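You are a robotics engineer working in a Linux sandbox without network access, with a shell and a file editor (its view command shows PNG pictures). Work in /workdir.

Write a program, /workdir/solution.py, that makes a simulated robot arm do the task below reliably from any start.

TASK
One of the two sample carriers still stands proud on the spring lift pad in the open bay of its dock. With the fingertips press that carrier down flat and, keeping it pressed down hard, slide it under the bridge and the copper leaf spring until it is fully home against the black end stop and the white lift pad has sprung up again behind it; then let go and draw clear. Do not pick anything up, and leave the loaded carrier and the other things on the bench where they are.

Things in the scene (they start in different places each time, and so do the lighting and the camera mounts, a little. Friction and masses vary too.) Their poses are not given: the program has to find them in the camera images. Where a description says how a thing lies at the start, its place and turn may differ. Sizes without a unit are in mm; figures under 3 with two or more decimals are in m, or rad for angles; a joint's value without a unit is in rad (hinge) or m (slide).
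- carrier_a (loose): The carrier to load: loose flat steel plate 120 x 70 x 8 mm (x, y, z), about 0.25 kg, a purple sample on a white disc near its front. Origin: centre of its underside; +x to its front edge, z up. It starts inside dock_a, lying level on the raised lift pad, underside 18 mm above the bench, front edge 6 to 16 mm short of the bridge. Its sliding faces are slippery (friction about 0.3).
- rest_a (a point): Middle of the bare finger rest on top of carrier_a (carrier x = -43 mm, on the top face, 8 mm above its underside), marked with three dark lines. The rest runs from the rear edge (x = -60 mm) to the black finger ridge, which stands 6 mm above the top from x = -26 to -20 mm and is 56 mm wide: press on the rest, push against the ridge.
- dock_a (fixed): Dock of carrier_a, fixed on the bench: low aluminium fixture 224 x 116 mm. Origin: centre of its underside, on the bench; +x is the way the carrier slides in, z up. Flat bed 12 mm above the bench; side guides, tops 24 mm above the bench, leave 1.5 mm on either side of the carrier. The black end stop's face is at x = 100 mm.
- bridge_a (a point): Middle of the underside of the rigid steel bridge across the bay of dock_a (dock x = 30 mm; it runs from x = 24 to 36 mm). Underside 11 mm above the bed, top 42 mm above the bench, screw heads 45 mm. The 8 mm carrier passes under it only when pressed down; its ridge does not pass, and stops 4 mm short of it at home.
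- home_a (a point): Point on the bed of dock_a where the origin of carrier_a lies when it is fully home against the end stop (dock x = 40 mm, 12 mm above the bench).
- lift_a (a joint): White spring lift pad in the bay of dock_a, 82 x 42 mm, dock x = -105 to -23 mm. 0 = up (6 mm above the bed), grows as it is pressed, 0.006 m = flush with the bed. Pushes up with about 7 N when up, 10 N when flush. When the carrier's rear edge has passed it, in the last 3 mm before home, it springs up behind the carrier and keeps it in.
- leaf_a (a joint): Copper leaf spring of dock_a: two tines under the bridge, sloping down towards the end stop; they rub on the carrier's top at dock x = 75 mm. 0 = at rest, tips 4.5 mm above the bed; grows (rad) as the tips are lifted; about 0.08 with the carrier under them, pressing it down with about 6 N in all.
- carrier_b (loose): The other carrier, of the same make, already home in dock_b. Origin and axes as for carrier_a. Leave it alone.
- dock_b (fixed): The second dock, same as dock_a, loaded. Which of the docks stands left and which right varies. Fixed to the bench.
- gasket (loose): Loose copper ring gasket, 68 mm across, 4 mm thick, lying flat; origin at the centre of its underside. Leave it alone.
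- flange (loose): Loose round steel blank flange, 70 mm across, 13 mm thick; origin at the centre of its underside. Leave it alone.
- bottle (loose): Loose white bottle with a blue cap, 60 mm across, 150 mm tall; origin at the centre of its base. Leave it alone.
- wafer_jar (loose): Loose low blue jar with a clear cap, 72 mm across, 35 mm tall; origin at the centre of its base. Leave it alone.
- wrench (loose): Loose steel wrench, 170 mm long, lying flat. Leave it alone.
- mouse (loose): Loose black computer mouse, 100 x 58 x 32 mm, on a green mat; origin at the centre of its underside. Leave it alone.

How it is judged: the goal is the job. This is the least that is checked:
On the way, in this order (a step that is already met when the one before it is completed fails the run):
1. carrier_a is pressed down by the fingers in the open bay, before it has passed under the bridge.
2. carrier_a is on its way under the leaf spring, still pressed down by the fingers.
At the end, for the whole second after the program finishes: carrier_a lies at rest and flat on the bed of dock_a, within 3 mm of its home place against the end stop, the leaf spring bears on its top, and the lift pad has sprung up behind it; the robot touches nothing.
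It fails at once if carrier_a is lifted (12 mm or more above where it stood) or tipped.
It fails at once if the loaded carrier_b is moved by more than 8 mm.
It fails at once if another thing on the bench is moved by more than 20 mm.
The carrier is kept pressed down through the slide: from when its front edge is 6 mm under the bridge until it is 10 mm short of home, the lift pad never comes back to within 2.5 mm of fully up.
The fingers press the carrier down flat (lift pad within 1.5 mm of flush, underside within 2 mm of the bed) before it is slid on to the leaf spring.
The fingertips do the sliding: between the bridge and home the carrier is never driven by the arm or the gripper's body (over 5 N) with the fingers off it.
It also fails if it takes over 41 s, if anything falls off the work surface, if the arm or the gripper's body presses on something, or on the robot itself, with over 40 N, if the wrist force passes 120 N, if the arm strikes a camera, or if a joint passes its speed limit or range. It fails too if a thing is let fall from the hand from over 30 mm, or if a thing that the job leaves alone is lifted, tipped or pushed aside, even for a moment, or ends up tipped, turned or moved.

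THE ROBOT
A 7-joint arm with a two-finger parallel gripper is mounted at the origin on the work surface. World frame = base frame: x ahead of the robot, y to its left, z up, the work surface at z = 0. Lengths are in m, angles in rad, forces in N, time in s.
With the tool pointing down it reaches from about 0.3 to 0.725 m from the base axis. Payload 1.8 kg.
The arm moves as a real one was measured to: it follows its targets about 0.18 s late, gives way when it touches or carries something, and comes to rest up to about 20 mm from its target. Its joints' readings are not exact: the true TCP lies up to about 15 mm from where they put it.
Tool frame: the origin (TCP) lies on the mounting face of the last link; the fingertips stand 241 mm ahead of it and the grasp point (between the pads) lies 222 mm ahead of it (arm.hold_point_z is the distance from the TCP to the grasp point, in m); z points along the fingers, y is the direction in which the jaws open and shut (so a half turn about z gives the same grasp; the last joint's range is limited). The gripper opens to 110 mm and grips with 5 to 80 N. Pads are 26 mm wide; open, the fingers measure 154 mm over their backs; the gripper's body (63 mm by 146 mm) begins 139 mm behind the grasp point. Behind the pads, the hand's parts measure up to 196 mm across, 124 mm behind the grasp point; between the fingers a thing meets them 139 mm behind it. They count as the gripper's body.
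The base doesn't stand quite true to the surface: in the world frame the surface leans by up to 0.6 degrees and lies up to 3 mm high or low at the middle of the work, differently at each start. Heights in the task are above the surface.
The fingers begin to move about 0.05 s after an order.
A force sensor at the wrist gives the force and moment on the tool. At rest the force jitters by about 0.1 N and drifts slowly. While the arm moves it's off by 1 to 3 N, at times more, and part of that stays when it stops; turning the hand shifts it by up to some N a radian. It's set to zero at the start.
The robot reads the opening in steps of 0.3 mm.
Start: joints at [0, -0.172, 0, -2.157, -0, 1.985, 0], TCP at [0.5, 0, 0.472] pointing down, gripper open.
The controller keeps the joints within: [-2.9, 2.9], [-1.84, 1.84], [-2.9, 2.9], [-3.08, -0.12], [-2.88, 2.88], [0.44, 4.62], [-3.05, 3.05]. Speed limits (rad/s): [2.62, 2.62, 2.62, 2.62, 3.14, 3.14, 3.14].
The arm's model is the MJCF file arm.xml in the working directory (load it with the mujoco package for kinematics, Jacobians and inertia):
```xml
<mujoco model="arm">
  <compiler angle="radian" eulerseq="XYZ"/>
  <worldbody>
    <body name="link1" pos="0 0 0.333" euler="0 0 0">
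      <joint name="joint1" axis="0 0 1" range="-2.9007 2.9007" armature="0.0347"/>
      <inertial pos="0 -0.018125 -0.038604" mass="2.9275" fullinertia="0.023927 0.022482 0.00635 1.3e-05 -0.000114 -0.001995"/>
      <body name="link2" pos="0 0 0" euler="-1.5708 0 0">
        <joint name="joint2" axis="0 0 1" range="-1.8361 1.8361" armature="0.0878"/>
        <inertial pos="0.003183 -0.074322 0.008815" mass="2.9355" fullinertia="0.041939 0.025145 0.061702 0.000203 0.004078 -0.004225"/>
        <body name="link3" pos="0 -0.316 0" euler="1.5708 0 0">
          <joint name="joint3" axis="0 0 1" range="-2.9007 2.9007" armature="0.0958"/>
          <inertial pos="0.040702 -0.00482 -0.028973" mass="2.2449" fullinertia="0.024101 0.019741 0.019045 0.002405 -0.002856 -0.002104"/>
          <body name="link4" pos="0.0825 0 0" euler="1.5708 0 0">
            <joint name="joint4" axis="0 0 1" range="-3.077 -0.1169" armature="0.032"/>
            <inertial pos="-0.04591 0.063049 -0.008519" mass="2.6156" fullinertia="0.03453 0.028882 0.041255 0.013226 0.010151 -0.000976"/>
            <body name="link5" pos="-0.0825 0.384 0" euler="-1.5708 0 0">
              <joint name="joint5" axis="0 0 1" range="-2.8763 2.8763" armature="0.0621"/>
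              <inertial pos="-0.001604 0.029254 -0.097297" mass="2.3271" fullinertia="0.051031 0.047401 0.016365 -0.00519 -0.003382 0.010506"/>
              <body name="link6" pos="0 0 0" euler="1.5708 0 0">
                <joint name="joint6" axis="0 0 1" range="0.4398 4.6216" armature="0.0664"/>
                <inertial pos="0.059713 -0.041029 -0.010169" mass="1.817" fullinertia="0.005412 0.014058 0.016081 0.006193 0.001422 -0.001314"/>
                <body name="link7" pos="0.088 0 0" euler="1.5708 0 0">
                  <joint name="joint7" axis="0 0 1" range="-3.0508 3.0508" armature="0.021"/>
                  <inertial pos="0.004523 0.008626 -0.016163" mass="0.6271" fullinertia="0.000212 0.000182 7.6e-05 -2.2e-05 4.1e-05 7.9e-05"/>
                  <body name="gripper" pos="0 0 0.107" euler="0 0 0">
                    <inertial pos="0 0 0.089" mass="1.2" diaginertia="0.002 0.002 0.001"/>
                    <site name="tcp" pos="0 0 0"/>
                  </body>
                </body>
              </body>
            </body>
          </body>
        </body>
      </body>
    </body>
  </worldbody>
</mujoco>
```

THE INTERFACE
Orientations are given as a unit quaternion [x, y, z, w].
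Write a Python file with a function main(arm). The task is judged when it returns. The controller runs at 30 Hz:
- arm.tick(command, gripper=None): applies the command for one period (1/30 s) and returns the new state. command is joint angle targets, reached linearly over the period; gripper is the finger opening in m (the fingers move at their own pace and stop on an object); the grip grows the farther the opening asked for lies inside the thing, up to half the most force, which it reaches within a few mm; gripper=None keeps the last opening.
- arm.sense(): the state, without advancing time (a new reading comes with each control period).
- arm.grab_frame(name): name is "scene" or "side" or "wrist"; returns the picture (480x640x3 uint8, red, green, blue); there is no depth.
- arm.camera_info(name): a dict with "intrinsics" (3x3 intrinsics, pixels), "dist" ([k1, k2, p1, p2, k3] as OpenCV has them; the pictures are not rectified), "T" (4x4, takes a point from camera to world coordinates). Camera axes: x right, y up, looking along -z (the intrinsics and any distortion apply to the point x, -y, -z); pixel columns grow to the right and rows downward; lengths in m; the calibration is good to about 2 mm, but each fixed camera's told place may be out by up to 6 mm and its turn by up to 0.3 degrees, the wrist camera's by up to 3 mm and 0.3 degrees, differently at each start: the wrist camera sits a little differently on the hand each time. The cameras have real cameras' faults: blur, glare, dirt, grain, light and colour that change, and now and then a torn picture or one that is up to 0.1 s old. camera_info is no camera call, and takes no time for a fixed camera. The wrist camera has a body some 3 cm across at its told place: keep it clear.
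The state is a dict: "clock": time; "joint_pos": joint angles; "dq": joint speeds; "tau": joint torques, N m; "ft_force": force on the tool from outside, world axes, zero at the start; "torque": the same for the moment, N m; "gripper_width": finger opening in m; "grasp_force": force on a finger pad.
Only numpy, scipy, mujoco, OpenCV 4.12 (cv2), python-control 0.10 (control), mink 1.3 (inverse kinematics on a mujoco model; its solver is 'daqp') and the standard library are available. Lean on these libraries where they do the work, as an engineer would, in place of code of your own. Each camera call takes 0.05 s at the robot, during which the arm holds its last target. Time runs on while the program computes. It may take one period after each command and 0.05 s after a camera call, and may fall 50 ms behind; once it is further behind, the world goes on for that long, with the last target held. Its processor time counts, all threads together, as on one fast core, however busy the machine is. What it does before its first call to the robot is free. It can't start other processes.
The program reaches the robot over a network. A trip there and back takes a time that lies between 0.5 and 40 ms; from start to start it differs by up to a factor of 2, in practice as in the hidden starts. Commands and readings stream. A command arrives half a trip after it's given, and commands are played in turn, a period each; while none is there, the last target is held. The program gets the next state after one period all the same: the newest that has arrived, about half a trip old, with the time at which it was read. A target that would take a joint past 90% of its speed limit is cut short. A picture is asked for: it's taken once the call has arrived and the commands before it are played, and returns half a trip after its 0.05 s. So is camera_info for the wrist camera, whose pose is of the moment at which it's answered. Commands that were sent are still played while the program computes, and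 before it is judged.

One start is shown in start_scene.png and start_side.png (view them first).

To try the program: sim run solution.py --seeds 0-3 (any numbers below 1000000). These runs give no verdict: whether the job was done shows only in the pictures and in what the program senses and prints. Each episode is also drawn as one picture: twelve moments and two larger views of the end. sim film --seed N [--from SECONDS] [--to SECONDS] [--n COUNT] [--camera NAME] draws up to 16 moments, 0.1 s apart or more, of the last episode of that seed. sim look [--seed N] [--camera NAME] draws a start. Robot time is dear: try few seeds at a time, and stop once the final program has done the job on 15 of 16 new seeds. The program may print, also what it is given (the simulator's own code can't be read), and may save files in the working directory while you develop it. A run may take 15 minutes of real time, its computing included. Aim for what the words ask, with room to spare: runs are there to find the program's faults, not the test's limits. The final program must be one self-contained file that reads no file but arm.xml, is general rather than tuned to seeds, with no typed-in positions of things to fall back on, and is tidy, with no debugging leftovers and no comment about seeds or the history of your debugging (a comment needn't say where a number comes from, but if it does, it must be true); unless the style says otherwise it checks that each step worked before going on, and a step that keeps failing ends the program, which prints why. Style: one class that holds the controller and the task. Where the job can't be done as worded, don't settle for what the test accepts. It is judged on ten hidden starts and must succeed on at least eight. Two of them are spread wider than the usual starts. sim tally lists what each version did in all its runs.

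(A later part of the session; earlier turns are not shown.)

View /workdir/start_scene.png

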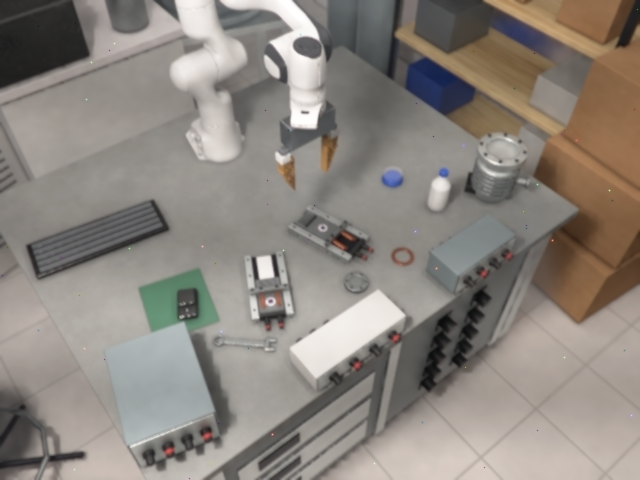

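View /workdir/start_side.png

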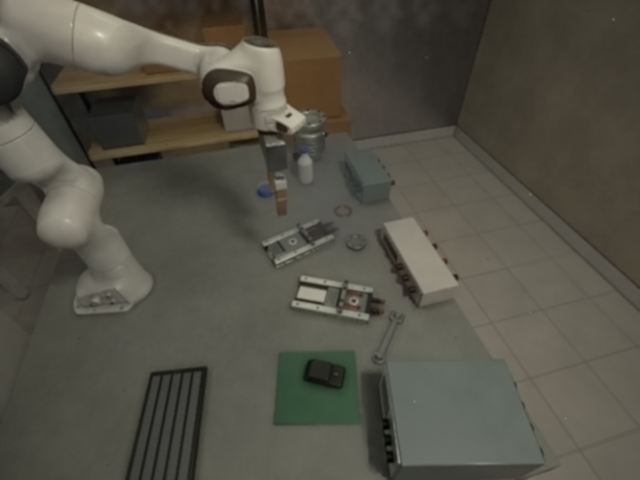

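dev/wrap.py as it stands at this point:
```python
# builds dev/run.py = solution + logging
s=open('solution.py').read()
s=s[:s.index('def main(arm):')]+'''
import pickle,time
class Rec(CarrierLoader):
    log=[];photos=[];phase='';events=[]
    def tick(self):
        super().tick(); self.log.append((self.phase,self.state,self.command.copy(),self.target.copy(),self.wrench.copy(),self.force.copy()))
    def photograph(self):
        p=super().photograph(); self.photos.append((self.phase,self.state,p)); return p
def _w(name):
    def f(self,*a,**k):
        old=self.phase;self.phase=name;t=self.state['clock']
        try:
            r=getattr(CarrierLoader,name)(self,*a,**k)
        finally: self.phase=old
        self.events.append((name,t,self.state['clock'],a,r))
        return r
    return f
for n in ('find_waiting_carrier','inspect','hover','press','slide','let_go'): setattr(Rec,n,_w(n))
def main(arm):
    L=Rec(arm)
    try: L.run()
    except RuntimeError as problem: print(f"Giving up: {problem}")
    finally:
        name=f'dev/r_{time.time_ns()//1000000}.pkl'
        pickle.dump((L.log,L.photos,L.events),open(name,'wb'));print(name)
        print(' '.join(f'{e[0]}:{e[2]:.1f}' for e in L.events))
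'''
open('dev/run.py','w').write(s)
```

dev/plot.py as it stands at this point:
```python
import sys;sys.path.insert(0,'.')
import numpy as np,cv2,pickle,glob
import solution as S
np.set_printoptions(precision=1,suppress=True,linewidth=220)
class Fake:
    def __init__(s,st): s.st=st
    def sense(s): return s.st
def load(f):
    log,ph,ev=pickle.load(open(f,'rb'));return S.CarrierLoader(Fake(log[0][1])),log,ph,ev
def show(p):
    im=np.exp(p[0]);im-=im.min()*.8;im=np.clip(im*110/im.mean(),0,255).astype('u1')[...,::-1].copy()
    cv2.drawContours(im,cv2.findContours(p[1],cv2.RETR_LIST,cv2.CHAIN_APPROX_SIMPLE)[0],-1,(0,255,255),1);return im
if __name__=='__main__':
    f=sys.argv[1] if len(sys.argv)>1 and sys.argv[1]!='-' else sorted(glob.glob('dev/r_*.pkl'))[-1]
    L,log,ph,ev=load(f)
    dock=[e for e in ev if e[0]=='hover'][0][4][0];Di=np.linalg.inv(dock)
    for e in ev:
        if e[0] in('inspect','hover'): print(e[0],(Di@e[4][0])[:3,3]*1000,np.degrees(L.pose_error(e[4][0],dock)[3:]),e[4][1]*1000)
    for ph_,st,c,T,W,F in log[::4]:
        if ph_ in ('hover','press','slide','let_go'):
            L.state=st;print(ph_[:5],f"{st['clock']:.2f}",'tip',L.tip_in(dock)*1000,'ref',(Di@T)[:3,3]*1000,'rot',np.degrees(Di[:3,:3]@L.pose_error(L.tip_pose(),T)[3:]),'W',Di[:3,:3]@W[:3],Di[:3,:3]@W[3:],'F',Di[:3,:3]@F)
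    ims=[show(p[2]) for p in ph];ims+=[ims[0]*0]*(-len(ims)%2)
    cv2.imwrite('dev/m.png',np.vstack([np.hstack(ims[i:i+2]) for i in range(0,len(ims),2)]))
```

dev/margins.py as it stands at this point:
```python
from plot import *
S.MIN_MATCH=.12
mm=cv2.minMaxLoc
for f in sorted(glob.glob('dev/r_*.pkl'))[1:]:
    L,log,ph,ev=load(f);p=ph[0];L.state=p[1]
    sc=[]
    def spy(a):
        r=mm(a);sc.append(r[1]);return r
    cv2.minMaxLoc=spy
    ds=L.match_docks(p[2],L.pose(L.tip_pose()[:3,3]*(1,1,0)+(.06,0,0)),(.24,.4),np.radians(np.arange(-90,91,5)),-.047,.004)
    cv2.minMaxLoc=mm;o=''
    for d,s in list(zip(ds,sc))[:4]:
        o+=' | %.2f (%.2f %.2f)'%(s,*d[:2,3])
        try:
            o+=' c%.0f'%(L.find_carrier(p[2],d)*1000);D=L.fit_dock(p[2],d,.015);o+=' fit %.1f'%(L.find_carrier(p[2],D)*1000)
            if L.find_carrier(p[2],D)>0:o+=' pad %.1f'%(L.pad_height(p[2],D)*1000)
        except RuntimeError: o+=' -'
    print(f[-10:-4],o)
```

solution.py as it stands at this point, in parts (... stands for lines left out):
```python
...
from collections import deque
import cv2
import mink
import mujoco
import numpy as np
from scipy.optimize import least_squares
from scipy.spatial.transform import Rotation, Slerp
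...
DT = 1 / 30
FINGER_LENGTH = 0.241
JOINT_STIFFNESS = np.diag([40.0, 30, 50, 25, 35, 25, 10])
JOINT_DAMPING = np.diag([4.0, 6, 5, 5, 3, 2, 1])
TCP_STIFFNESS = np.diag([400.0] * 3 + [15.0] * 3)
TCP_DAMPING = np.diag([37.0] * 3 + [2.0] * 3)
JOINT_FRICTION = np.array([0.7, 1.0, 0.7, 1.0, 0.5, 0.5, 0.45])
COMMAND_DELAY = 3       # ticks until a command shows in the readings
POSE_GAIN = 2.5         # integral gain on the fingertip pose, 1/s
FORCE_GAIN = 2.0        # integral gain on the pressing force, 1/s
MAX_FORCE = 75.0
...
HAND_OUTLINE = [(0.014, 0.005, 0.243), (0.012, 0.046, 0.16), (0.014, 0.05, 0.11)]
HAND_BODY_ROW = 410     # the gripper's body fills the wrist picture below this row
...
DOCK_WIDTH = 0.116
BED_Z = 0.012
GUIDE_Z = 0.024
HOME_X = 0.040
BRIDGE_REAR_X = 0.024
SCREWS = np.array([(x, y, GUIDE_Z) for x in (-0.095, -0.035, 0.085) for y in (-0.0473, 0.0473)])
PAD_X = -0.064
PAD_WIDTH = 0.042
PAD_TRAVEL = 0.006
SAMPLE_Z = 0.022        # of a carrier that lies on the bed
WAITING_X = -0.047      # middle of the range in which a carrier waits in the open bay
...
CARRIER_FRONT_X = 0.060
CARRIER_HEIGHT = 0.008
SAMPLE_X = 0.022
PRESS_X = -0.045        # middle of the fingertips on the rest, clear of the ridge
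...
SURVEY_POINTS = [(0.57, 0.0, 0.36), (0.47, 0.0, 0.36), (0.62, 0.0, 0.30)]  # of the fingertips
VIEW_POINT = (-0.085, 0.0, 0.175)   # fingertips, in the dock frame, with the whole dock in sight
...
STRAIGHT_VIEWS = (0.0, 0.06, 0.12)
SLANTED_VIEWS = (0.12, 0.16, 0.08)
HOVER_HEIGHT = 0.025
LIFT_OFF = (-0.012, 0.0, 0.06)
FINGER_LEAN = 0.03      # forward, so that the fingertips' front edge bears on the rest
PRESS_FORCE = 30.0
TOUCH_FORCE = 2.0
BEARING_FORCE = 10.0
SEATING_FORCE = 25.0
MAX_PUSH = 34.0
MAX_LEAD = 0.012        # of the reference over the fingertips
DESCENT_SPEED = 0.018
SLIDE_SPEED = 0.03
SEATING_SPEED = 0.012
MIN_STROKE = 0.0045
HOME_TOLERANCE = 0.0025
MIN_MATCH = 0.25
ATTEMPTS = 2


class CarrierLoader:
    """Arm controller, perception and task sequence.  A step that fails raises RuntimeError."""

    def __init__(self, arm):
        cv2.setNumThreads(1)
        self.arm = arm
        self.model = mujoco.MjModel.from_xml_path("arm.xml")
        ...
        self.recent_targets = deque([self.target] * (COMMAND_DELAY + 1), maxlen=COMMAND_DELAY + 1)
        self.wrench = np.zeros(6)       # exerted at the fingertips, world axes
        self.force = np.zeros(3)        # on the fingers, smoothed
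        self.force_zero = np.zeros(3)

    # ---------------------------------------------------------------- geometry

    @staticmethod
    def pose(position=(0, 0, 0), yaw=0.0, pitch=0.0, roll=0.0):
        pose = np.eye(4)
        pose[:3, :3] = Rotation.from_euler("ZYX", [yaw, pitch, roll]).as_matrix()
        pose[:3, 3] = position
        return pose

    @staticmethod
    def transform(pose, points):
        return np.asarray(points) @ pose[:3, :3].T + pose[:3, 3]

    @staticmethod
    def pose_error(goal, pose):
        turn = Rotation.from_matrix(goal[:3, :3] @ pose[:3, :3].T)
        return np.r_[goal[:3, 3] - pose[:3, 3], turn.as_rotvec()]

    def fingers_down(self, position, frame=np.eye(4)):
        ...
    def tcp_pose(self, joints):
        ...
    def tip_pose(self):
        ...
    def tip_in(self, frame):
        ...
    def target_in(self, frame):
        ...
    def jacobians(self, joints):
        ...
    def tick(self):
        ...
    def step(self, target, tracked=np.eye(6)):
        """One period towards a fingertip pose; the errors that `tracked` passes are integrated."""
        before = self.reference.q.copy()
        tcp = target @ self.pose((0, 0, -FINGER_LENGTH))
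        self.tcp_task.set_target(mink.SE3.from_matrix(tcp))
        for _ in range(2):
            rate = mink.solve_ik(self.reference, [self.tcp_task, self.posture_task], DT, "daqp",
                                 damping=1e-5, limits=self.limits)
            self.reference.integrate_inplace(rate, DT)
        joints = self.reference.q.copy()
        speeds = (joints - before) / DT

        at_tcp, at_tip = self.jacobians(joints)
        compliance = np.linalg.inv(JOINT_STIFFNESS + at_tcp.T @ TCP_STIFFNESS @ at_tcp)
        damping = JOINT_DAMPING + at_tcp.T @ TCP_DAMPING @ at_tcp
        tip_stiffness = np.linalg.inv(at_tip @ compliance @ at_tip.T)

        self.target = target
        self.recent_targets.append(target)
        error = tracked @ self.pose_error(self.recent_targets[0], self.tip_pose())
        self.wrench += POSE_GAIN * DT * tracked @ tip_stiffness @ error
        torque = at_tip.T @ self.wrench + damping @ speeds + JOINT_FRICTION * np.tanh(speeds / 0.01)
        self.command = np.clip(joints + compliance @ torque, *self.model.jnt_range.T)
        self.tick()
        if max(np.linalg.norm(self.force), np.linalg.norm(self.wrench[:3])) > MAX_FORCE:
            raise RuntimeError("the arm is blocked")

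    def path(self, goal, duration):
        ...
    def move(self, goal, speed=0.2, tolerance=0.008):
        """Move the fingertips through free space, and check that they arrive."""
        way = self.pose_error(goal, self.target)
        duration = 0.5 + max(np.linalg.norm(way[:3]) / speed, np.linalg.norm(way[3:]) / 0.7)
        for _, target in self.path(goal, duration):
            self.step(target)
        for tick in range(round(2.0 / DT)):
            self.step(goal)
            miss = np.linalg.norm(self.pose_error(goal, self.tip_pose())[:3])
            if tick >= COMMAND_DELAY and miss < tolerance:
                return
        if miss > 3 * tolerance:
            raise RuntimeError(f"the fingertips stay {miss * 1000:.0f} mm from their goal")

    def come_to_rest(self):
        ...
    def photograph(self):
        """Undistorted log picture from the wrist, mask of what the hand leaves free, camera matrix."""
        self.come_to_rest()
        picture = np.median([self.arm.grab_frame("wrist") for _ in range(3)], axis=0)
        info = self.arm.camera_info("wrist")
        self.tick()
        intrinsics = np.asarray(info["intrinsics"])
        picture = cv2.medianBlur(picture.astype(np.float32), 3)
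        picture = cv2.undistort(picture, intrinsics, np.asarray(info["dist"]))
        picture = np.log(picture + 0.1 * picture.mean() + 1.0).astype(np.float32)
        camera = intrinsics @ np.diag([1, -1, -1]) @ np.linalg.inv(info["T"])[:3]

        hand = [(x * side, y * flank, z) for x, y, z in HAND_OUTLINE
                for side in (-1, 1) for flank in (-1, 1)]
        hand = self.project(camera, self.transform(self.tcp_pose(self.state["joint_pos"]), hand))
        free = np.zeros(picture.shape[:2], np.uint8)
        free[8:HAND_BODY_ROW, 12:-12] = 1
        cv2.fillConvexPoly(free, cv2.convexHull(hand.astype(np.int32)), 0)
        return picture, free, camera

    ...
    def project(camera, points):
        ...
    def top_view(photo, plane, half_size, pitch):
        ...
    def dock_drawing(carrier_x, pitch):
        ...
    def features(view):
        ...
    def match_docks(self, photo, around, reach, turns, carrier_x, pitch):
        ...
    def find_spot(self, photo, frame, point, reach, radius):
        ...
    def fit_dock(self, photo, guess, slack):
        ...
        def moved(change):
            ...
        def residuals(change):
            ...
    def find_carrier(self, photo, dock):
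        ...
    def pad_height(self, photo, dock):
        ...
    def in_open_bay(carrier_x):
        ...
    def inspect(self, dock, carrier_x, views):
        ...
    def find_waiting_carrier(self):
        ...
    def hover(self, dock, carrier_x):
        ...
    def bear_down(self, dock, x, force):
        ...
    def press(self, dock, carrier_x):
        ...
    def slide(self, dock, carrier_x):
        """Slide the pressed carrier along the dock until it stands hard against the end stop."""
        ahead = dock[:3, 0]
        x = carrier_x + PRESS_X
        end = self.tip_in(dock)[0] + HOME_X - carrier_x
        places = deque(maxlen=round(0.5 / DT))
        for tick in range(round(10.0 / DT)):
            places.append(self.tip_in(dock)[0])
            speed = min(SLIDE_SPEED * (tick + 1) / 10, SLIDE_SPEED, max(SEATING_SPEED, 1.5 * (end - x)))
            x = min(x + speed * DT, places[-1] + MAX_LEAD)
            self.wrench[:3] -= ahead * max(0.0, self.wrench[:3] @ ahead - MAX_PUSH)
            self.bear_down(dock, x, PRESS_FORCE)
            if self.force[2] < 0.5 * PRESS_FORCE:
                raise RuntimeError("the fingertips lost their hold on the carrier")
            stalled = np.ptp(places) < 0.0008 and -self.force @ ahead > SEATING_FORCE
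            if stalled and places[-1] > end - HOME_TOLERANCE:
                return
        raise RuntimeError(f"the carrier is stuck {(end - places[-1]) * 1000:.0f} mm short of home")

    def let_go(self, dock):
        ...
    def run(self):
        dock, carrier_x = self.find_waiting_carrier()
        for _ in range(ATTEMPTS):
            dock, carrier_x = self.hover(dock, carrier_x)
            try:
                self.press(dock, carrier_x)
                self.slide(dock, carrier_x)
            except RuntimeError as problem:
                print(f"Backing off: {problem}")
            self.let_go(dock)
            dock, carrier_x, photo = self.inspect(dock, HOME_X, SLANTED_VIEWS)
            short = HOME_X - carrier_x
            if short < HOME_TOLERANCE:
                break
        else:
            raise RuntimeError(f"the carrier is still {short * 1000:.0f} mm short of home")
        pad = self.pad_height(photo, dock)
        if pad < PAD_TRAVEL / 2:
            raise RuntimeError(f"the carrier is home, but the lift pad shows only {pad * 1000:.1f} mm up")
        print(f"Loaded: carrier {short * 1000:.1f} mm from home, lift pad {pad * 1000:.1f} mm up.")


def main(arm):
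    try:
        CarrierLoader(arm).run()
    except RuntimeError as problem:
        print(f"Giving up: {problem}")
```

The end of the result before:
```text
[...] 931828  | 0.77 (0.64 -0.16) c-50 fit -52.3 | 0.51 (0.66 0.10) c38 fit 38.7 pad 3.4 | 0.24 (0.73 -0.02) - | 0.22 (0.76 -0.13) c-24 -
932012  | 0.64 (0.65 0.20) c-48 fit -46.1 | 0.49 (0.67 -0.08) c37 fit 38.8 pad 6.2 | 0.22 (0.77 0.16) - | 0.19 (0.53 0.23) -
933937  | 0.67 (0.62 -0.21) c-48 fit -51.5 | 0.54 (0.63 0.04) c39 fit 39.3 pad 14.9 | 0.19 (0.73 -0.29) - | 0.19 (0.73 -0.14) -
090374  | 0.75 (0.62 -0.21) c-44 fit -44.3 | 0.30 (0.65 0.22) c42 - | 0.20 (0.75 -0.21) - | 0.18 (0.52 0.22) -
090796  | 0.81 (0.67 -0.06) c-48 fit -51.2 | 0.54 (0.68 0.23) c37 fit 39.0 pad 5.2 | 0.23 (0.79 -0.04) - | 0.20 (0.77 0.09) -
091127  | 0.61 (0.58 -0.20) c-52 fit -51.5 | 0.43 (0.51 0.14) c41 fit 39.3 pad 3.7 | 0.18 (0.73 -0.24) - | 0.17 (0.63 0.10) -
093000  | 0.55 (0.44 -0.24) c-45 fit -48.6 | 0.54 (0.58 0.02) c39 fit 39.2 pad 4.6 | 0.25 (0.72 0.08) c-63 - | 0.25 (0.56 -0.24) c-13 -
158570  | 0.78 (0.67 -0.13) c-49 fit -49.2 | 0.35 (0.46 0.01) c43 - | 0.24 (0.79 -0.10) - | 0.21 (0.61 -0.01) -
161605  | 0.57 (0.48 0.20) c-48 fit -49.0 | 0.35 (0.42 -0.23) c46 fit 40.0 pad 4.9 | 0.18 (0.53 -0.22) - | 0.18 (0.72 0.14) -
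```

```bash
cd /workdir; python - <<'E'
s=open('solution.py').read()
def rep(a,b):
    global s
    assert s.count(a)==1,a
    s=s.replace(a,b)
a=s.index("# Arm.");b=s.index("class CarrierLoader")
s=s[:a]+'''# The arm: its own position loop is a spring and damper at each joint and another at the TCP.
DT = 1 / 30
FINGER_LENGTH = 0.241
JOINT_STIFFNESS = np.diag([40.0, 30, 50, 25, 35, 25, 10])
JOINT_DAMPING = np.diag([4.0, 6, 5, 5, 3, 2, 1])
TCP_STIFFNESS = np.diag([400.0] * 3 + [15.0] * 3)
TCP_DAMPING = np.diag([37.0] * 3 + [2.0] * 3)
JOINT_FRICTION = np.array([0.7, 1.0, 0.7, 1.0, 0.5, 0.5, 0.45])
COMMAND_DELAY = 3       # periods until a command shows in the readings
POSE_GAIN = 2.5         # integral gain on the fingertip pose, 1/s
FORCE_GAIN = 2.0        # integral gain on the pressing force, 1/s

# The dock, in its own frame.
DOCK_WIDTH = 0.116
BED_Z = 0.012
GUIDE_Z = 0.024
BRIDGE_REAR_X = 0.024
SCREWS = np.array([(x, y, GUIDE_Z) for x in (-0.0944, -0.0344, 0.0856) for y in (-0.0473, 0.0473)])
PAD_X = -0.064
PAD_WIDTH = 0.042
PAD_TRAVEL = 0.006
WAITING_X = -0.047      # middle of the range in which a carrier waits in the open bay
HOME_X = 0.040
SAMPLE_Z = 0.022        # of a carrier that lies on the bed

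# The carrier, in its own frame.
CARRIER_FRONT_X = 0.060
CARRIER_HEIGHT = 0.008
SAMPLE_X = 0.022
PRESS_X = -0.045        # middle of the fingertips on the rest, clear of the ridge

# Looking.  Glare can hide the marks from any one place, so several places are tried in turn.
SURVEY_POINTS = [(0.57, 0.0, 0.36), (0.48, 0.16, 0.36), (0.48, -0.16, 0.36), (0.63, 0.0, 0.30)]
VIEW_POINT = (-0.085, 0.0, 0.175)   # fingertips, in the dock frame, with the whole dock in sight
STRAIGHT_VIEWS = (0.0, 0.06, 0.12)  # sideways from there, towards the middle of the bench
SLANTED_VIEWS = (0.12, 0.16, 0.08)
MIN_MATCH = 0.28
# Outline of the shut fingers, to mask them in pictures: half sizes in x and y, and z, in the tool frame.
FINGER_OUTLINE = [(0.014, 0.005, 0.243), (0.012, 0.046, 0.16), (0.014, 0.05, 0.11)]
HAND_BODY_ROW = 410     # the gripper's body fills the bottom of the wrist picture

# Pressing and sliding.
HOVER_HEIGHT = 0.025
LIFT_OFF = (-0.012, 0.0, 0.06)
FINGER_LEAN = 0.03      # forward, so that the fingertips' front edge bears on the rest
TOUCH_FORCE = 2.0
BEARING_FORCE = 10.0
COLLISION_FORCE = 20.0
PRESS_FORCE = 28.0
SEATING_FORCE = 23.0
MAX_PUSH = 34.0
MAX_LEAD = 0.012        # of the reference over the fingertips
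DESCENT_SPEED = 0.018
SLIDE_SPEED = 0.03
SEATING_SPEED = 0.012
MIN_STROKE = 0.0045
HOME_TOLERANCE = 0.002
ATTEMPTS = 2


'''+s[b:]
rep("in HAND_OUTLINE","in FINGER_OUTLINE")
rep('''        if max(np.linalg.norm(self.force), np.linalg.norm(self.wrench[:3])) > MAX_FORCE:
            raise RuntimeError("the arm is blocked")
''','')
rep('''        for _, target in self.path(goal, duration):
            self.step(target)
''','''        for _, target in self.path(goal, duration):
            self.step(target)
            if np.linalg.norm(self.force) > COLLISION_FORCE:
                raise RuntimeError("the hand has run into something")
''')
rep('''    @staticmethod
    def in_open_bay(carrier_x):
        return carrier_x + CARRIER_FRONT_X < BRIDGE_REAR_X
''','''    @staticmethod
    def in_open_bay(carrier_x):
        return abs(carrier_x - WAITING_X) < BRIDGE_REAR_X - CARRIER_FRONT_X - WAITING_X
''')
rep("places[-1] > end - HOME_TOLERANCE","places[-1] > end - 2 * HOME_TOLERANCE")
rep('''print(f"Loaded: carrier {short * 1000:.1f} mm from home, lift pad {pad * 1000:.1f} mm up.")''','''print(f"Loaded: carrier {abs(short) * 1000:.1f} mm from home, lift pad {pad * 1000:.1f} mm up.")''')
open('solution.py','w').write(s)
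E
sed -n '75,$p' solution.py; awk 'length>105' solution.py
python dev/wrap.py
python - <<'E'
# fault injection: first survey picture is useless; first press is aborted
s=open('/workdir/dev/run.py').read()
s=s.replace("def main(arm):","""
_md=Rec.match_docks;_pr=Rec.press;cnt={'m':0,'p':0}
def md(self,*a):
    cnt['m']+=1
    r=_md(self,*a)
    return [] if cnt['m']==1 else r
def pr(self,*a):
    cnt['p']+=1;_pr(self,*a)
    if cnt['p']==1: raise RuntimeError('injected fault')
Rec.match_docks=md;Rec.press=pr
def main(arm):""")
open('/workdir/dev/fault.py','w').write(s)
E
sim run dev/fault.py --seeds 9
```

```text

class CarrierLoader:
    """Arm controller, perception and task sequence.  A step that fails raises RuntimeError."""

    def __init__(self, arm):
        cv2.setNumThreads(1)
        self.arm = arm
        self.model = mujoco.MjModel.from_xml_path("arm.xml")
        self.data = mujoco.MjData(self.model)
        self.reference = mink.Configuration(self.model)
        self.tcp_task = mink.FrameTask("tcp", "site", position_cost=1.0, orientation_cost=0.5)
        self.posture_task = mink.PostureTask(self.model, cost=0.002, gain=0.02)
        self.limits = [mink.ConfigurationLimit(self.model, min_distance_from_limits=0.08)]

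        self.state = arm.sense()
        self.command = np.array(self.state["joint_pos"])
        self.reference.update(self.command)
        self.posture_task.set_target(self.command)
        self.target = self.tip_pose()
        self.recent_targets = deque([self.target] * (COMMAND_DELAY + 1), maxlen=COMMAND_DELAY + 1)
        self.wrench = np.zeros(6)       # exerted at the fingertips, world axes
        self.force = np.zeros(3)        # on the fingers, smoothed
        self.force_zero = np.zeros(3)

    # ---------------------------------------------------------------- geometry

    @staticmethod
    def pose(position=(0, 0, 0), yaw=0.0, pitch=0.0, roll=0.0):
        pose = np.eye(4)
        pose[:3, :3] = Rotation.from_euler("ZYX", [yaw, pitch, roll]).as_matrix()
        pose[:3, 3] = position
        return pose

    @staticmethod
    def transform(pose, points):
        return np.asarray(points) @ pose[:3, :3].T + pose[:3, 3]

    @staticmethod
    def pose_error(goal, pose):
        turn = Rotation.from_matrix(goal[:3, :3] @ pose[:3, :3].T)
        return np.r_[goal[:3, 3] - pose[:3, 3], turn.as_rotvec()]

    def fingers_down(self, position, frame=np.eye(4)):
        """Pose of the fingertips at a position in the frame, with the camera towards its +x."""
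        return frame @ self.pose(position, pitch=FINGER_LEAN, roll=np.pi)

    def tcp_pose(self, joints):
        self.data.qpos[:] = joints
        mujoco.mj_kinematics(self.model, self.data)
        site = self.data.site("tcp")
        pose = self.pose(site.xpos)
        pose[:3, :3] = site.xmat.reshape(3, 3)
        return pose

    def tip_pose(self):
        return self.tcp_pose(self.state["joint_pos"]) @ self.pose((0, 0, FINGER_LENGTH))

    def tip_in(self, frame):
        return self.transform(np.linalg.inv(frame), self.tip_pose()[:3, 3])

    def target_in(self, frame):
        return self.transform(np.linalg.inv(frame), self.target[:3, 3])

    def jacobians(self, joints):
        """Jacobians of the TCP and of the fingertips."""
        tcp = self.tcp_pose(joints)
        mujoco.mj_comPos(self.model, self.data)
        jacobians = np.zeros((2, 6, 7))
        for jacobian, offset in zip(jacobians, (0.0, FINGER_LENGTH)):
            mujoco.mj_jac(self.model, self.data, jacobian[:3], jacobian[3:],
                          self.transform(tcp, (0, 0, offset)), self.model.body("gripper").id)
        return jacobians

    # -------------------------------------------------------------- controller

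    def tick(self):
        self.state = self.arm.tick(self.command, 0.0)
        self.force += 0.5 * (self.state["ft_force"] - self.force_zero - self.force)

    def step(self, target, tracked=np.eye(6)):
        """One period towards a fingertip pose; the errors that `tracked` passes are integrated."""
        before = self.reference.q.copy()
        tcp = target @ self.pose((0, 0, -FINGER_LENGTH))
        self.tcp_task.set_target(mink.SE3.from_matrix(tcp))
        for _ in range(2):
            rate = mink.solve_ik(self.reference, [self.tcp_task, self.posture_task], DT, "daqp",
                                 damping=1e-5, limits=self.limits)
            self.reference.integrate_inplace(rate, DT)
        joints = self.reference.q.copy()
        speeds = (joints - before) / DT

        at_tcp, at_tip = self.jacobians(joints)
        compliance = np.linalg.inv(JOINT_STIFFNESS + at_tcp.T @ TCP_STIFFNESS @ at_tcp)
        damping = JOINT_DAMPING + at_tcp.T @ TCP_DAMPING @ at_tcp
        tip_stiffness = np.linalg.inv(at_tip @ compliance @ at_tip.T)

        self.target = target
        self.recent_targets.append(target)
        error = tracked @ self.pose_error(self.recent_targets[0], self.tip_pose())
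        self.wrench += POSE_GAIN * DT * tracked @ tip_stiffness @ error
        torque = at_tip.T @ self.wrench + damping @ speeds + JOINT_FRICTION * np.tanh(speeds / 0.01)
        self.command = np.clip(joints + compliance @ torque, *self.model.jnt_range.T)
        self.tick()

    def path(self, goal, duration):
        """Smooth straight path from the present target: a share of the way and a pose per period."""
        start = self.target
        turn = Slerp([0, 1], Rotation.from_matrix([start[:3, :3], goal[:3, :3]]))
        for time in np.linspace(0, 1, round(duration / DT)):
            share = min(1.0, time ** 3 * (10 - 15 * time + 6 * time ** 2))
            target = start + share * (goal - start)
            target[:3, :3] = turn(share).as_matrix()
            yield share, target

    def move(self, goal, speed=0.2, tolerance=0.008):
        """Move the fingertips through free space, and check that they arrive."""
        way = self.pose_error(goal, self.target)
        duration = 0.5 + max(np.linalg.norm(way[:3]) / speed, np.linalg.norm(way[3:]) / 0.7)
        for _, target in self.path(goal, duration):
            self.step(target)
            if np.linalg.norm(self.force) > COLLISION_FORCE:
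                raise RuntimeError("the hand has run into something")
        for tick in range(round(2.0 / DT)):
            self.step(goal)
            miss = np.linalg.norm(self.pose_error(goal, self.tip_pose())[:3])
            if tick >= COMMAND_DELAY and miss < tolerance:
                return
        if miss > 3 * tolerance:
            raise RuntimeError(f"the fingertips stay {miss * 1000:.0f} mm from their goal")

    def come_to_rest(self):
        for tick in range(round(1.0 / DT)):
            self.tick()
            if tick >= COMMAND_DELAY and np.abs(self.state["dq"]).max() < 0.006:
                return

    # -------------------------------------------------------------- perception

    def photograph(self):
        """Undistorted log picture from the wrist, mask of what the hand leaves free, camera matrix."""
        self.come_to_rest()
        picture = np.median([self.arm.grab_frame("wrist") for _ in range(3)], axis=0)
        info = self.arm.camera_info("wrist")
        self.tick()
        intrinsics = np.asarray(info["intrinsics"])
        picture = cv2.medianBlur(picture.astype(np.float32), 3)
        picture = cv2.undistort(picture, intrinsics, np.asarray(info["dist"]))
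        picture = np.log(picture + 0.1 * picture.mean() + 1.0).astype(np.float32)
        camera = intrinsics @ np.diag([1, -1, -1]) @ np.linalg.inv(info["T"])[:3]

        hand = [(x * side, y * flank, z) for x, y, z in FINGER_OUTLINE
                for side in (-1, 1) for flank in (-1, 1)]
        hand = self.project(camera, self.transform(self.tcp_pose(self.state["joint_pos"]), hand))
        free = np.zeros(picture.shape[:2], np.uint8)
        free[8:HAND_BODY_ROW, 12:-12] = 1
        cv2.fillConvexPoly(free, cv2.convexHull(hand.astype(np.int32)), 0)
        return picture, free, camera

    @staticmethod
    def project(camera, points):
        pixels = np.asarray(points) @ camera[:, :3].T + camera[:, 3]
        return pixels[..., :2] / pixels[..., 2:]

    @staticmethod
    def top_view(photo, plane, half_size, pitch):
        """The photo as it lies on a frame's xy plane: x along the columns, y along the rows."""
        picture, free, camera = photo
        nx, ny = (round(half / pitch) for half in half_size)
        grid = np.array([[pitch, 0, -nx * pitch], [0, pitch, -ny * pitch], [0, 0, 0], [0, 0, 1]])
        warp = camera @ plane @ grid, (2 * nx + 1, 2 * ny + 1)
        flags = cv2.WARP_INVERSE_MAP | cv2.INTER_LINEAR
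        return (cv2.warpPerspective(picture, *warp, flags=flags, borderMode=cv2.BORDER_REPLICATE),
                cv2.warpPerspective(free, *warp, flags=flags))

    @staticmethod
    def dock_drawing(carrier_x, pitch):
        """Log picture of a dock from above, with its carrier at carrier_x."""
        steel, bright, dark, black = (130,) * 3, (190,) * 3, (55,) * 3, (35,) * 3
        c = round(carrier_x * 1000)
        # In mm: from x, to x, from y, to y, colour.  Each is mirrored in y.
        patches = [(-112, 112, 0, 58, bright), (-112, 112, 0, 36, dark), (-105, -23, 0, 21, bright),
                   (c - 60, c + 60, 0, 34, steel), (c - 26, c - 20, 0, 28, black),
                   (c + 11, c + 33, 0, 11, bright), (c + 16, c + 28, 0, 6, (55, 35, 85)),
                   (36, 82, 16, 28, (150, 80, 50)), (24, 36, 0, 58, steel)]
        half = 128
        drawing = np.full((2 * half + 1, 2 * half + 1, 3), 110, np.float32)
        for x0, x1, y0, y1, colour in patches:
            for side in (-1, 1):
                cv2.rectangle(drawing, (half + x0, half + side * y0), (half + x1, half + side * y1),
                              colour, cv2.FILLED)
        for x, y, _ in np.rint(SCREWS * 1000).astype(int).tolist():
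            cv2.circle(drawing, (half + x, half + y), 3, dark, cv2.FILLED)
        size = 2 * round(half / 1000 / pitch) + 1
        return np.log(cv2.resize(drawing, (size, size), interpolation=cv2.INTER_AREA))

    @staticmethod
    def features(view):
        """Edge directions and copper-coloured strips, both little changed by the lighting."""
        grey = cv2.GaussianBlur(view.mean(axis=2), (0, 0), 1.2)
        edges = np.dstack([cv2.Sobel(grey, -1, 1, 0), cv2.Sobel(grey, -1, 0, 1)]) / 8
        edges /= cv2.GaussianBlur(np.linalg.norm(edges, axis=2), (0, 0), 2)[..., None] + 0.02
        red = view[..., 0] - view[..., 2]
        copper = cv2.GaussianBlur(red, (0, 0), 1.2) - cv2.GaussianBlur(red, (0, 0), 6)
        return np.dstack([edges, 1.5 * np.tanh(copper / 0.2)])

    def match_docks(self, photo, around, reach, turns, carrier_x, pitch):
        """Poses near `around` where the photo looks like a dock, the best match first."""
        drawing = self.dock_drawing(carrier_x, pitch)
        half = len(drawing) // 2
        view, free = self.top_view(photo, around @ self.pose((0, 0, GUIDE_Z)),
                                   np.add(reach, half * pitch), pitch)
        seen = self.features(view) * free[..., None]
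        scores = []
        for turn in turns:
            spin = cv2.getRotationMatrix2D((half, half), -np.degrees(turn), 1.0)
            template = self.features(cv2.warpAffine(drawing, spin, drawing.shape[:2],
                                                    borderMode=cv2.BORDER_REPLICATE))
            scores.append(cv2.matchTemplate(seen, template, cv2.TM_CCORR) / np.sum(template ** 2))
        best, best_turn = np.max(scores, axis=0), turns[np.argmax(scores, axis=0)]
        docks = []
        while best.max() > MIN_MATCH:
            column, row = cv2.minMaxLoc(best)[3]
            y, x = ((row, column) - np.array(best.shape) // 2) * pitch
            docks.append(around @ self.pose((x, y, 0), best_turn[row, column]))
            cv2.circle(best, (column, row), round(DOCK_WIDTH / pitch), 0, cv2.FILLED)
        return docks

    def find_spot(self, photo, frame, point, reach, radius):
        """World position of a small dark spot with a light surround near a point, or None."""
        pitch = 0.0005
        plane = frame @ self.pose(point)
        view, free = self.top_view(photo, plane, np.add(reach, radius), pitch)
        ring = round(radius / pitch)
        green = cv2.GaussianBlur(view[..., 1], (0, 0), 2.0)
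        core = cv2.GaussianBlur(view[..., 1], (0, 0), 0.3 * ring)
        angles = np.linspace(0, 2 * np.pi, 12, endpoint=False)
        shifts = np.rint(ring * np.c_[np.cos(angles), np.sin(angles)]).astype(int)
        surround = np.min([np.roll(green, shift, (0, 1)) for shift in shifts], axis=0)
        contrast = (surround - core)[ring:-ring, ring:-ring]
        _, peak, _, (column, row) = cv2.minMaxLoc(contrast)
        patch = np.s_[row:row + 2 * ring + 1, column:column + 2 * ring + 1]
        if peak < 0.06 or not free[row + ring, column + ring]:
            return None
        darkness = np.clip((green[patch].min() + surround[row + ring, column + ring]) / 2
                           - green[patch], 0, None)
        offsets = np.mgrid[-ring:ring + 1, -ring:ring + 1]
        darkness *= np.hypot(*offsets) < ring
        centre = (row, column) + (offsets * darkness).sum(axis=(1, 2)) / darkness.sum()
        y, x = (centre - np.array(contrast.shape) // 2) * pitch
        return self.transform(plane, (x, y, 0))

    def fit_dock(self, photo, guess, slack):
        """Dock pose that fits the screws in its guides; the guess is good to about `slack`."""
        camera = photo[2]
        spots = [self.find_spot(photo, guess, screw, (0.008, 0.006), 0.006) for screw in SCREWS]
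        seen = [i for i, spot in enumerate(spots) if spot is not None]
        if len(seen) < 3:
            raise RuntimeError(f"only {len(seen)} of the dock's screws are in sight")
        pixels = self.project(camera, [spots[i] for i in seen])
        spread = np.array([slack, slack, slack, 5 * slack, 0.01, 0.01])

        def moved(change):
            return guess @ self.pose(change[:3], *change[3:])

        def residuals(change):
            misses = self.project(camera, self.transform(moved(change), SCREWS[seen])) - pixels
            return np.r_[misses.ravel() / 0.4, change / spread]

        fit = least_squares(residuals, np.zeros(6), x_scale=spread, loss="soft_l1")
        misses = np.linalg.norm(fit.fun[:-6].reshape(-1, 2), axis=1)
        if np.count_nonzero(misses < 4) < 3:
            raise RuntimeError("the screws in sight do not fit the dock")
        return moved(fit.x)

    def find_carrier(self, photo, dock):
        """Dock x of the carrier's origin, from its sample."""
        sample = self.find_spot(photo, dock, (0.015, 0, SAMPLE_Z), (0.058, 0.006), 0.0105)
        if sample is None:
            raise RuntimeError("the carrier's sample is not in sight")
        return self.transform(np.linalg.inv(dock), sample)[0] - SAMPLE_X

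    def pad_height(self, photo, dock):
        """Height of the lift pad above the bed, from where its far edge shows in a slanted photo."""
        pitch = 0.00025
        camera = photo[2] @ dock
        _, eye_y, eye_z = -np.linalg.solve(camera[:, :3], camera[:, 3])
        away = -np.sign(eye_y)
        edge_y = away * PAD_WIDTH / 2
        view, _ = self.top_view(photo, dock @ self.pose((PAD_X, edge_y, BED_Z)), (0.02, 0.006), pitch)
        profile = np.exp(view).mean(axis=(1, 2))
        fall = np.clip(-away * np.gradient(profile), 0, None) ** 2
        shift = np.average(np.arange(len(fall)) - len(fall) // 2, weights=fall + 1e-9) * pitch
        return (eye_z - BED_Z) * shift / (edge_y + shift - eye_y)

    # -------------------------------------------------------------------- task

    @staticmethod
    def in_open_bay(carrier_x):
        return abs(carrier_x - WAITING_X) < BRIDGE_REAR_X - CARRIER_FRONT_X - WAITING_X

    def inspect(self, dock, carrier_x, views):
        """Look at a dock from above; return its pose, where its carrier is, and the photo."""
        inwards = np.array([0, -np.copysign(1, dock[1, 3]), 0])
        for shift in views:
            self.move(self.fingers_down(VIEW_POINT + shift * inwards, dock))
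            photo = self.photograph()
            for match in self.match_docks(photo, dock, (0.03, 0.03), np.radians(np.arange(-8, 9, 2)),
                                          carrier_x, 0.002):
                try:
                    fitted = self.fit_dock(photo, match, slack=0.015)
                    return fitted, self.find_carrier(photo, fitted), photo
                except RuntimeError as problem:
                    print(f"Looking again: {problem}")
        raise RuntimeError("the dock cannot be made out from above")

    def find_waiting_carrier(self):
        """Pose of the dock whose carrier stands in the open bay, and that carrier's dock x."""
        for point in SURVEY_POINTS:
            self.move(self.fingers_down(point), tolerance=0.015)
            photo = self.photograph()
            below = self.pose(self.tip_pose()[:3, 3] * (1, 1, 0) + (0.06, 0, 0))
            for dock in self.match_docks(photo, below, (0.24, 0.40), np.radians(np.arange(-90, 91, 5)),
                                         WAITING_X, 0.004):
                try:
                    if self.in_open_bay(self.find_carrier(photo, dock)):
                        dock, carrier_x, _ = self.inspect(dock, WAITING_X, STRAIGHT_VIEWS)
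                        if self.in_open_bay(carrier_x):
                            return dock, carrier_x
                except RuntimeError as problem:
                    print(f"Passing over a match: {problem}")
        raise RuntimeError("no carrier stands in the open bay of a dock")

    def hover(self, dock, carrier_x):
        """Bring the fingertips over the finger rest, and measure dock and carrier again from there."""
        height = BED_Z + PAD_TRAVEL + CARRIER_HEIGHT + HOVER_HEIGHT
        self.move(self.fingers_down((carrier_x + PRESS_X, 0, height), dock), speed=0.08, tolerance=0.005)
        photo = self.photograph()
        try:
            dock = self.fit_dock(photo, dock, slack=0.004)
            carrier_x = self.find_carrier(photo, dock)
        except RuntimeError as problem:
            print(f"Keeping the measurement from above: {problem}")
        self.move(self.fingers_down((carrier_x + PRESS_X, 0, height), dock), tolerance=0.003)
        return dock, carrier_x

    def bear_down(self, dock, x, force):
        """One period with the fingertips led to dock x, pressing down with the given force."""
        self.wrench[2] -= FORCE_GAIN * DT * (force - self.force[2])
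        target = self.fingers_down((x, 0, self.target_in(dock)[2]), dock)
        self.step(target, tracked=np.diag([1.0, 1, 0, 1, 1, 1]))

    def press(self, dock, carrier_x):
        """Lower the fingertips on to the rest and press the carrier down to the bed."""
        self.come_to_rest()
        self.force_zero += self.force
        self.force[:] = 0
        x = carrier_x + PRESS_X
        z = touch_z = self.target_in(dock)[2]
        while self.force[2] < BEARING_FORCE:
            tip_z = self.tip_in(dock)[2]
            if tip_z < BED_Z - 0.002:
                raise RuntimeError("the fingertips missed the carrier")
            if self.force[2] < TOUCH_FORCE:
                touch_z = tip_z
            z -= DESCENT_SPEED * DT
            self.step(self.fingers_down((x, 0, z), dock))
        for force in np.r_[np.linspace(BEARING_FORCE, PRESS_FORCE, 10), np.full(90, PRESS_FORCE)]:
            self.bear_down(dock, x, force)
            if self.force[2] > 0.93 * PRESS_FORCE:
                break
        else:
            raise RuntimeError("the pressing force does not build up")
        stroke = touch_z - self.tip_in(dock)[2]
        if self.in_open_bay(carrier_x) and stroke < MIN_STROKE:
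            raise RuntimeError(f"the carrier went down only {stroke * 1000:.1f} mm")

    def slide(self, dock, carrier_x):
        """Slide the pressed carrier along the dock until it stands hard against the end stop."""
        ahead = dock[:3, 0]
        x = carrier_x + PRESS_X
        end = self.tip_in(dock)[0] + HOME_X - carrier_x
        places = deque(maxlen=round(0.5 / DT))
        for tick in range(round(10.0 / DT)):
            places.append(self.tip_in(dock)[0])
            speed = min(SLIDE_SPEED * (tick + 1) / 10, SLIDE_SPEED, max(SEATING_SPEED, 1.5 * (end - x)))
            x = min(x + speed * DT, places[-1] + MAX_LEAD)
            self.wrench[:3] -= ahead * max(0.0, self.wrench[:3] @ ahead - MAX_PUSH)
            self.bear_down(dock, x, PRESS_FORCE)
            if self.force[2] < 0.5 * PRESS_FORCE:
                raise RuntimeError("the fingertips lost their hold on the carrier")
            stalled = np.ptp(places) < 0.0008 and -self.force @ ahead > SEATING_FORCE
            if stalled and places[-1] > end - 2 * HOME_TOLERANCE:
                return
        raise RuntimeError(f"the carrier is stuck {(end - places[-1]) * 1000:.0f} mm short of home")

    def let_go(self, dock):
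        """Ease off the push and the pressure, then lift the fingertips up and away from the bridge."""
        wrench = self.wrench
        for share, target in self.path(self.tip_pose(), 0.8):
            self.wrench = (1 - share) * wrench
            self.step(target, tracked=np.zeros((6, 6)))
        self.come_to_rest()
        self.move(self.fingers_down(self.tip_in(dock) + LIFT_OFF, dock), speed=0.07)
        if np.linalg.norm(self.force) > BEARING_FORCE:
            raise RuntimeError("the fingers have not come clear")

    def run(self):
        dock, carrier_x = self.find_waiting_carrier()
        for _ in range(ATTEMPTS):
            dock, carrier_x = self.hover(dock, carrier_x)
            try:
                self.press(dock, carrier_x)
                self.slide(dock, carrier_x)
            except RuntimeError as problem:
                print(f"Backing off: {problem}")
            self.let_go(dock)
            dock, carrier_x, photo = self.inspect(dock, HOME_X, SLANTED_VIEWS)
            short = HOME_X - carrier_x
            if short < HOME_TOLERANCE:
                break
        else:
            raise RuntimeError(f"the carrier is still {short * 1000:.0f} mm short of home")
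        pad = self.pad_height(photo, dock)
        if pad < PAD_TRAVEL / 2:
            raise RuntimeError(f"the carrier is home, but the lift pad shows only {pad * 1000:.1f} mm up")
        print(f"Loaded: carrier {abs(short) * 1000:.1f} mm from home, lift pad {pad * 1000:.1f} mm up.")


def main(arm):
    try:
        CarrierLoader(arm).run()
    except RuntimeError as problem:
        print(f"Giving up: {problem}")
            raise RuntimeError(f"the carrier is home, but the lift pad shows only {pad * 1000:.1f} mm up")
seed 9: ran (41.53 s, 1.67 s of it while the program computed)
  peaks (forces smoothed over 0.04 s; joint_speed as a share of its limit): {'wrist_N': 38.38, 'joint_speed': 0.43}
  printed:
    Backing off: injected fault
    Loaded: carrier 0.0 mm from home, lift pad 4.3 mm up.
    dev/r_1799219375048.pkl
    inspect:10.5 find_waiting_carrier:10.5 hover:13.8 press:17.6 let_go:20.1 inspect:22.2 hover:26.0 press:29.7 slide:35.2 let_go:37.7 inspect:40.0
seed 9 drawn, picture: /workdir/pics/film_14_9.png
1 run
```

```bash
cd /workdir; python dev/plot.py >/dev/null; python dev/margins.py | tail -1; python -c "
import cv2;i=cv2.imread('dev/m.png');cv2.imwrite('dev/m.png',i[:960])"
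```

View /workdir/dev/m.png

```text
375048  | 0.63 (0.48 -0.25) c-46 fit -48.7 | 0.45 (0.68 0.13) c37 fit 39.6 pad 6.4 | 0.22 (0.59 -0.24) - | 0.16 (0.55 -0.34) -
```

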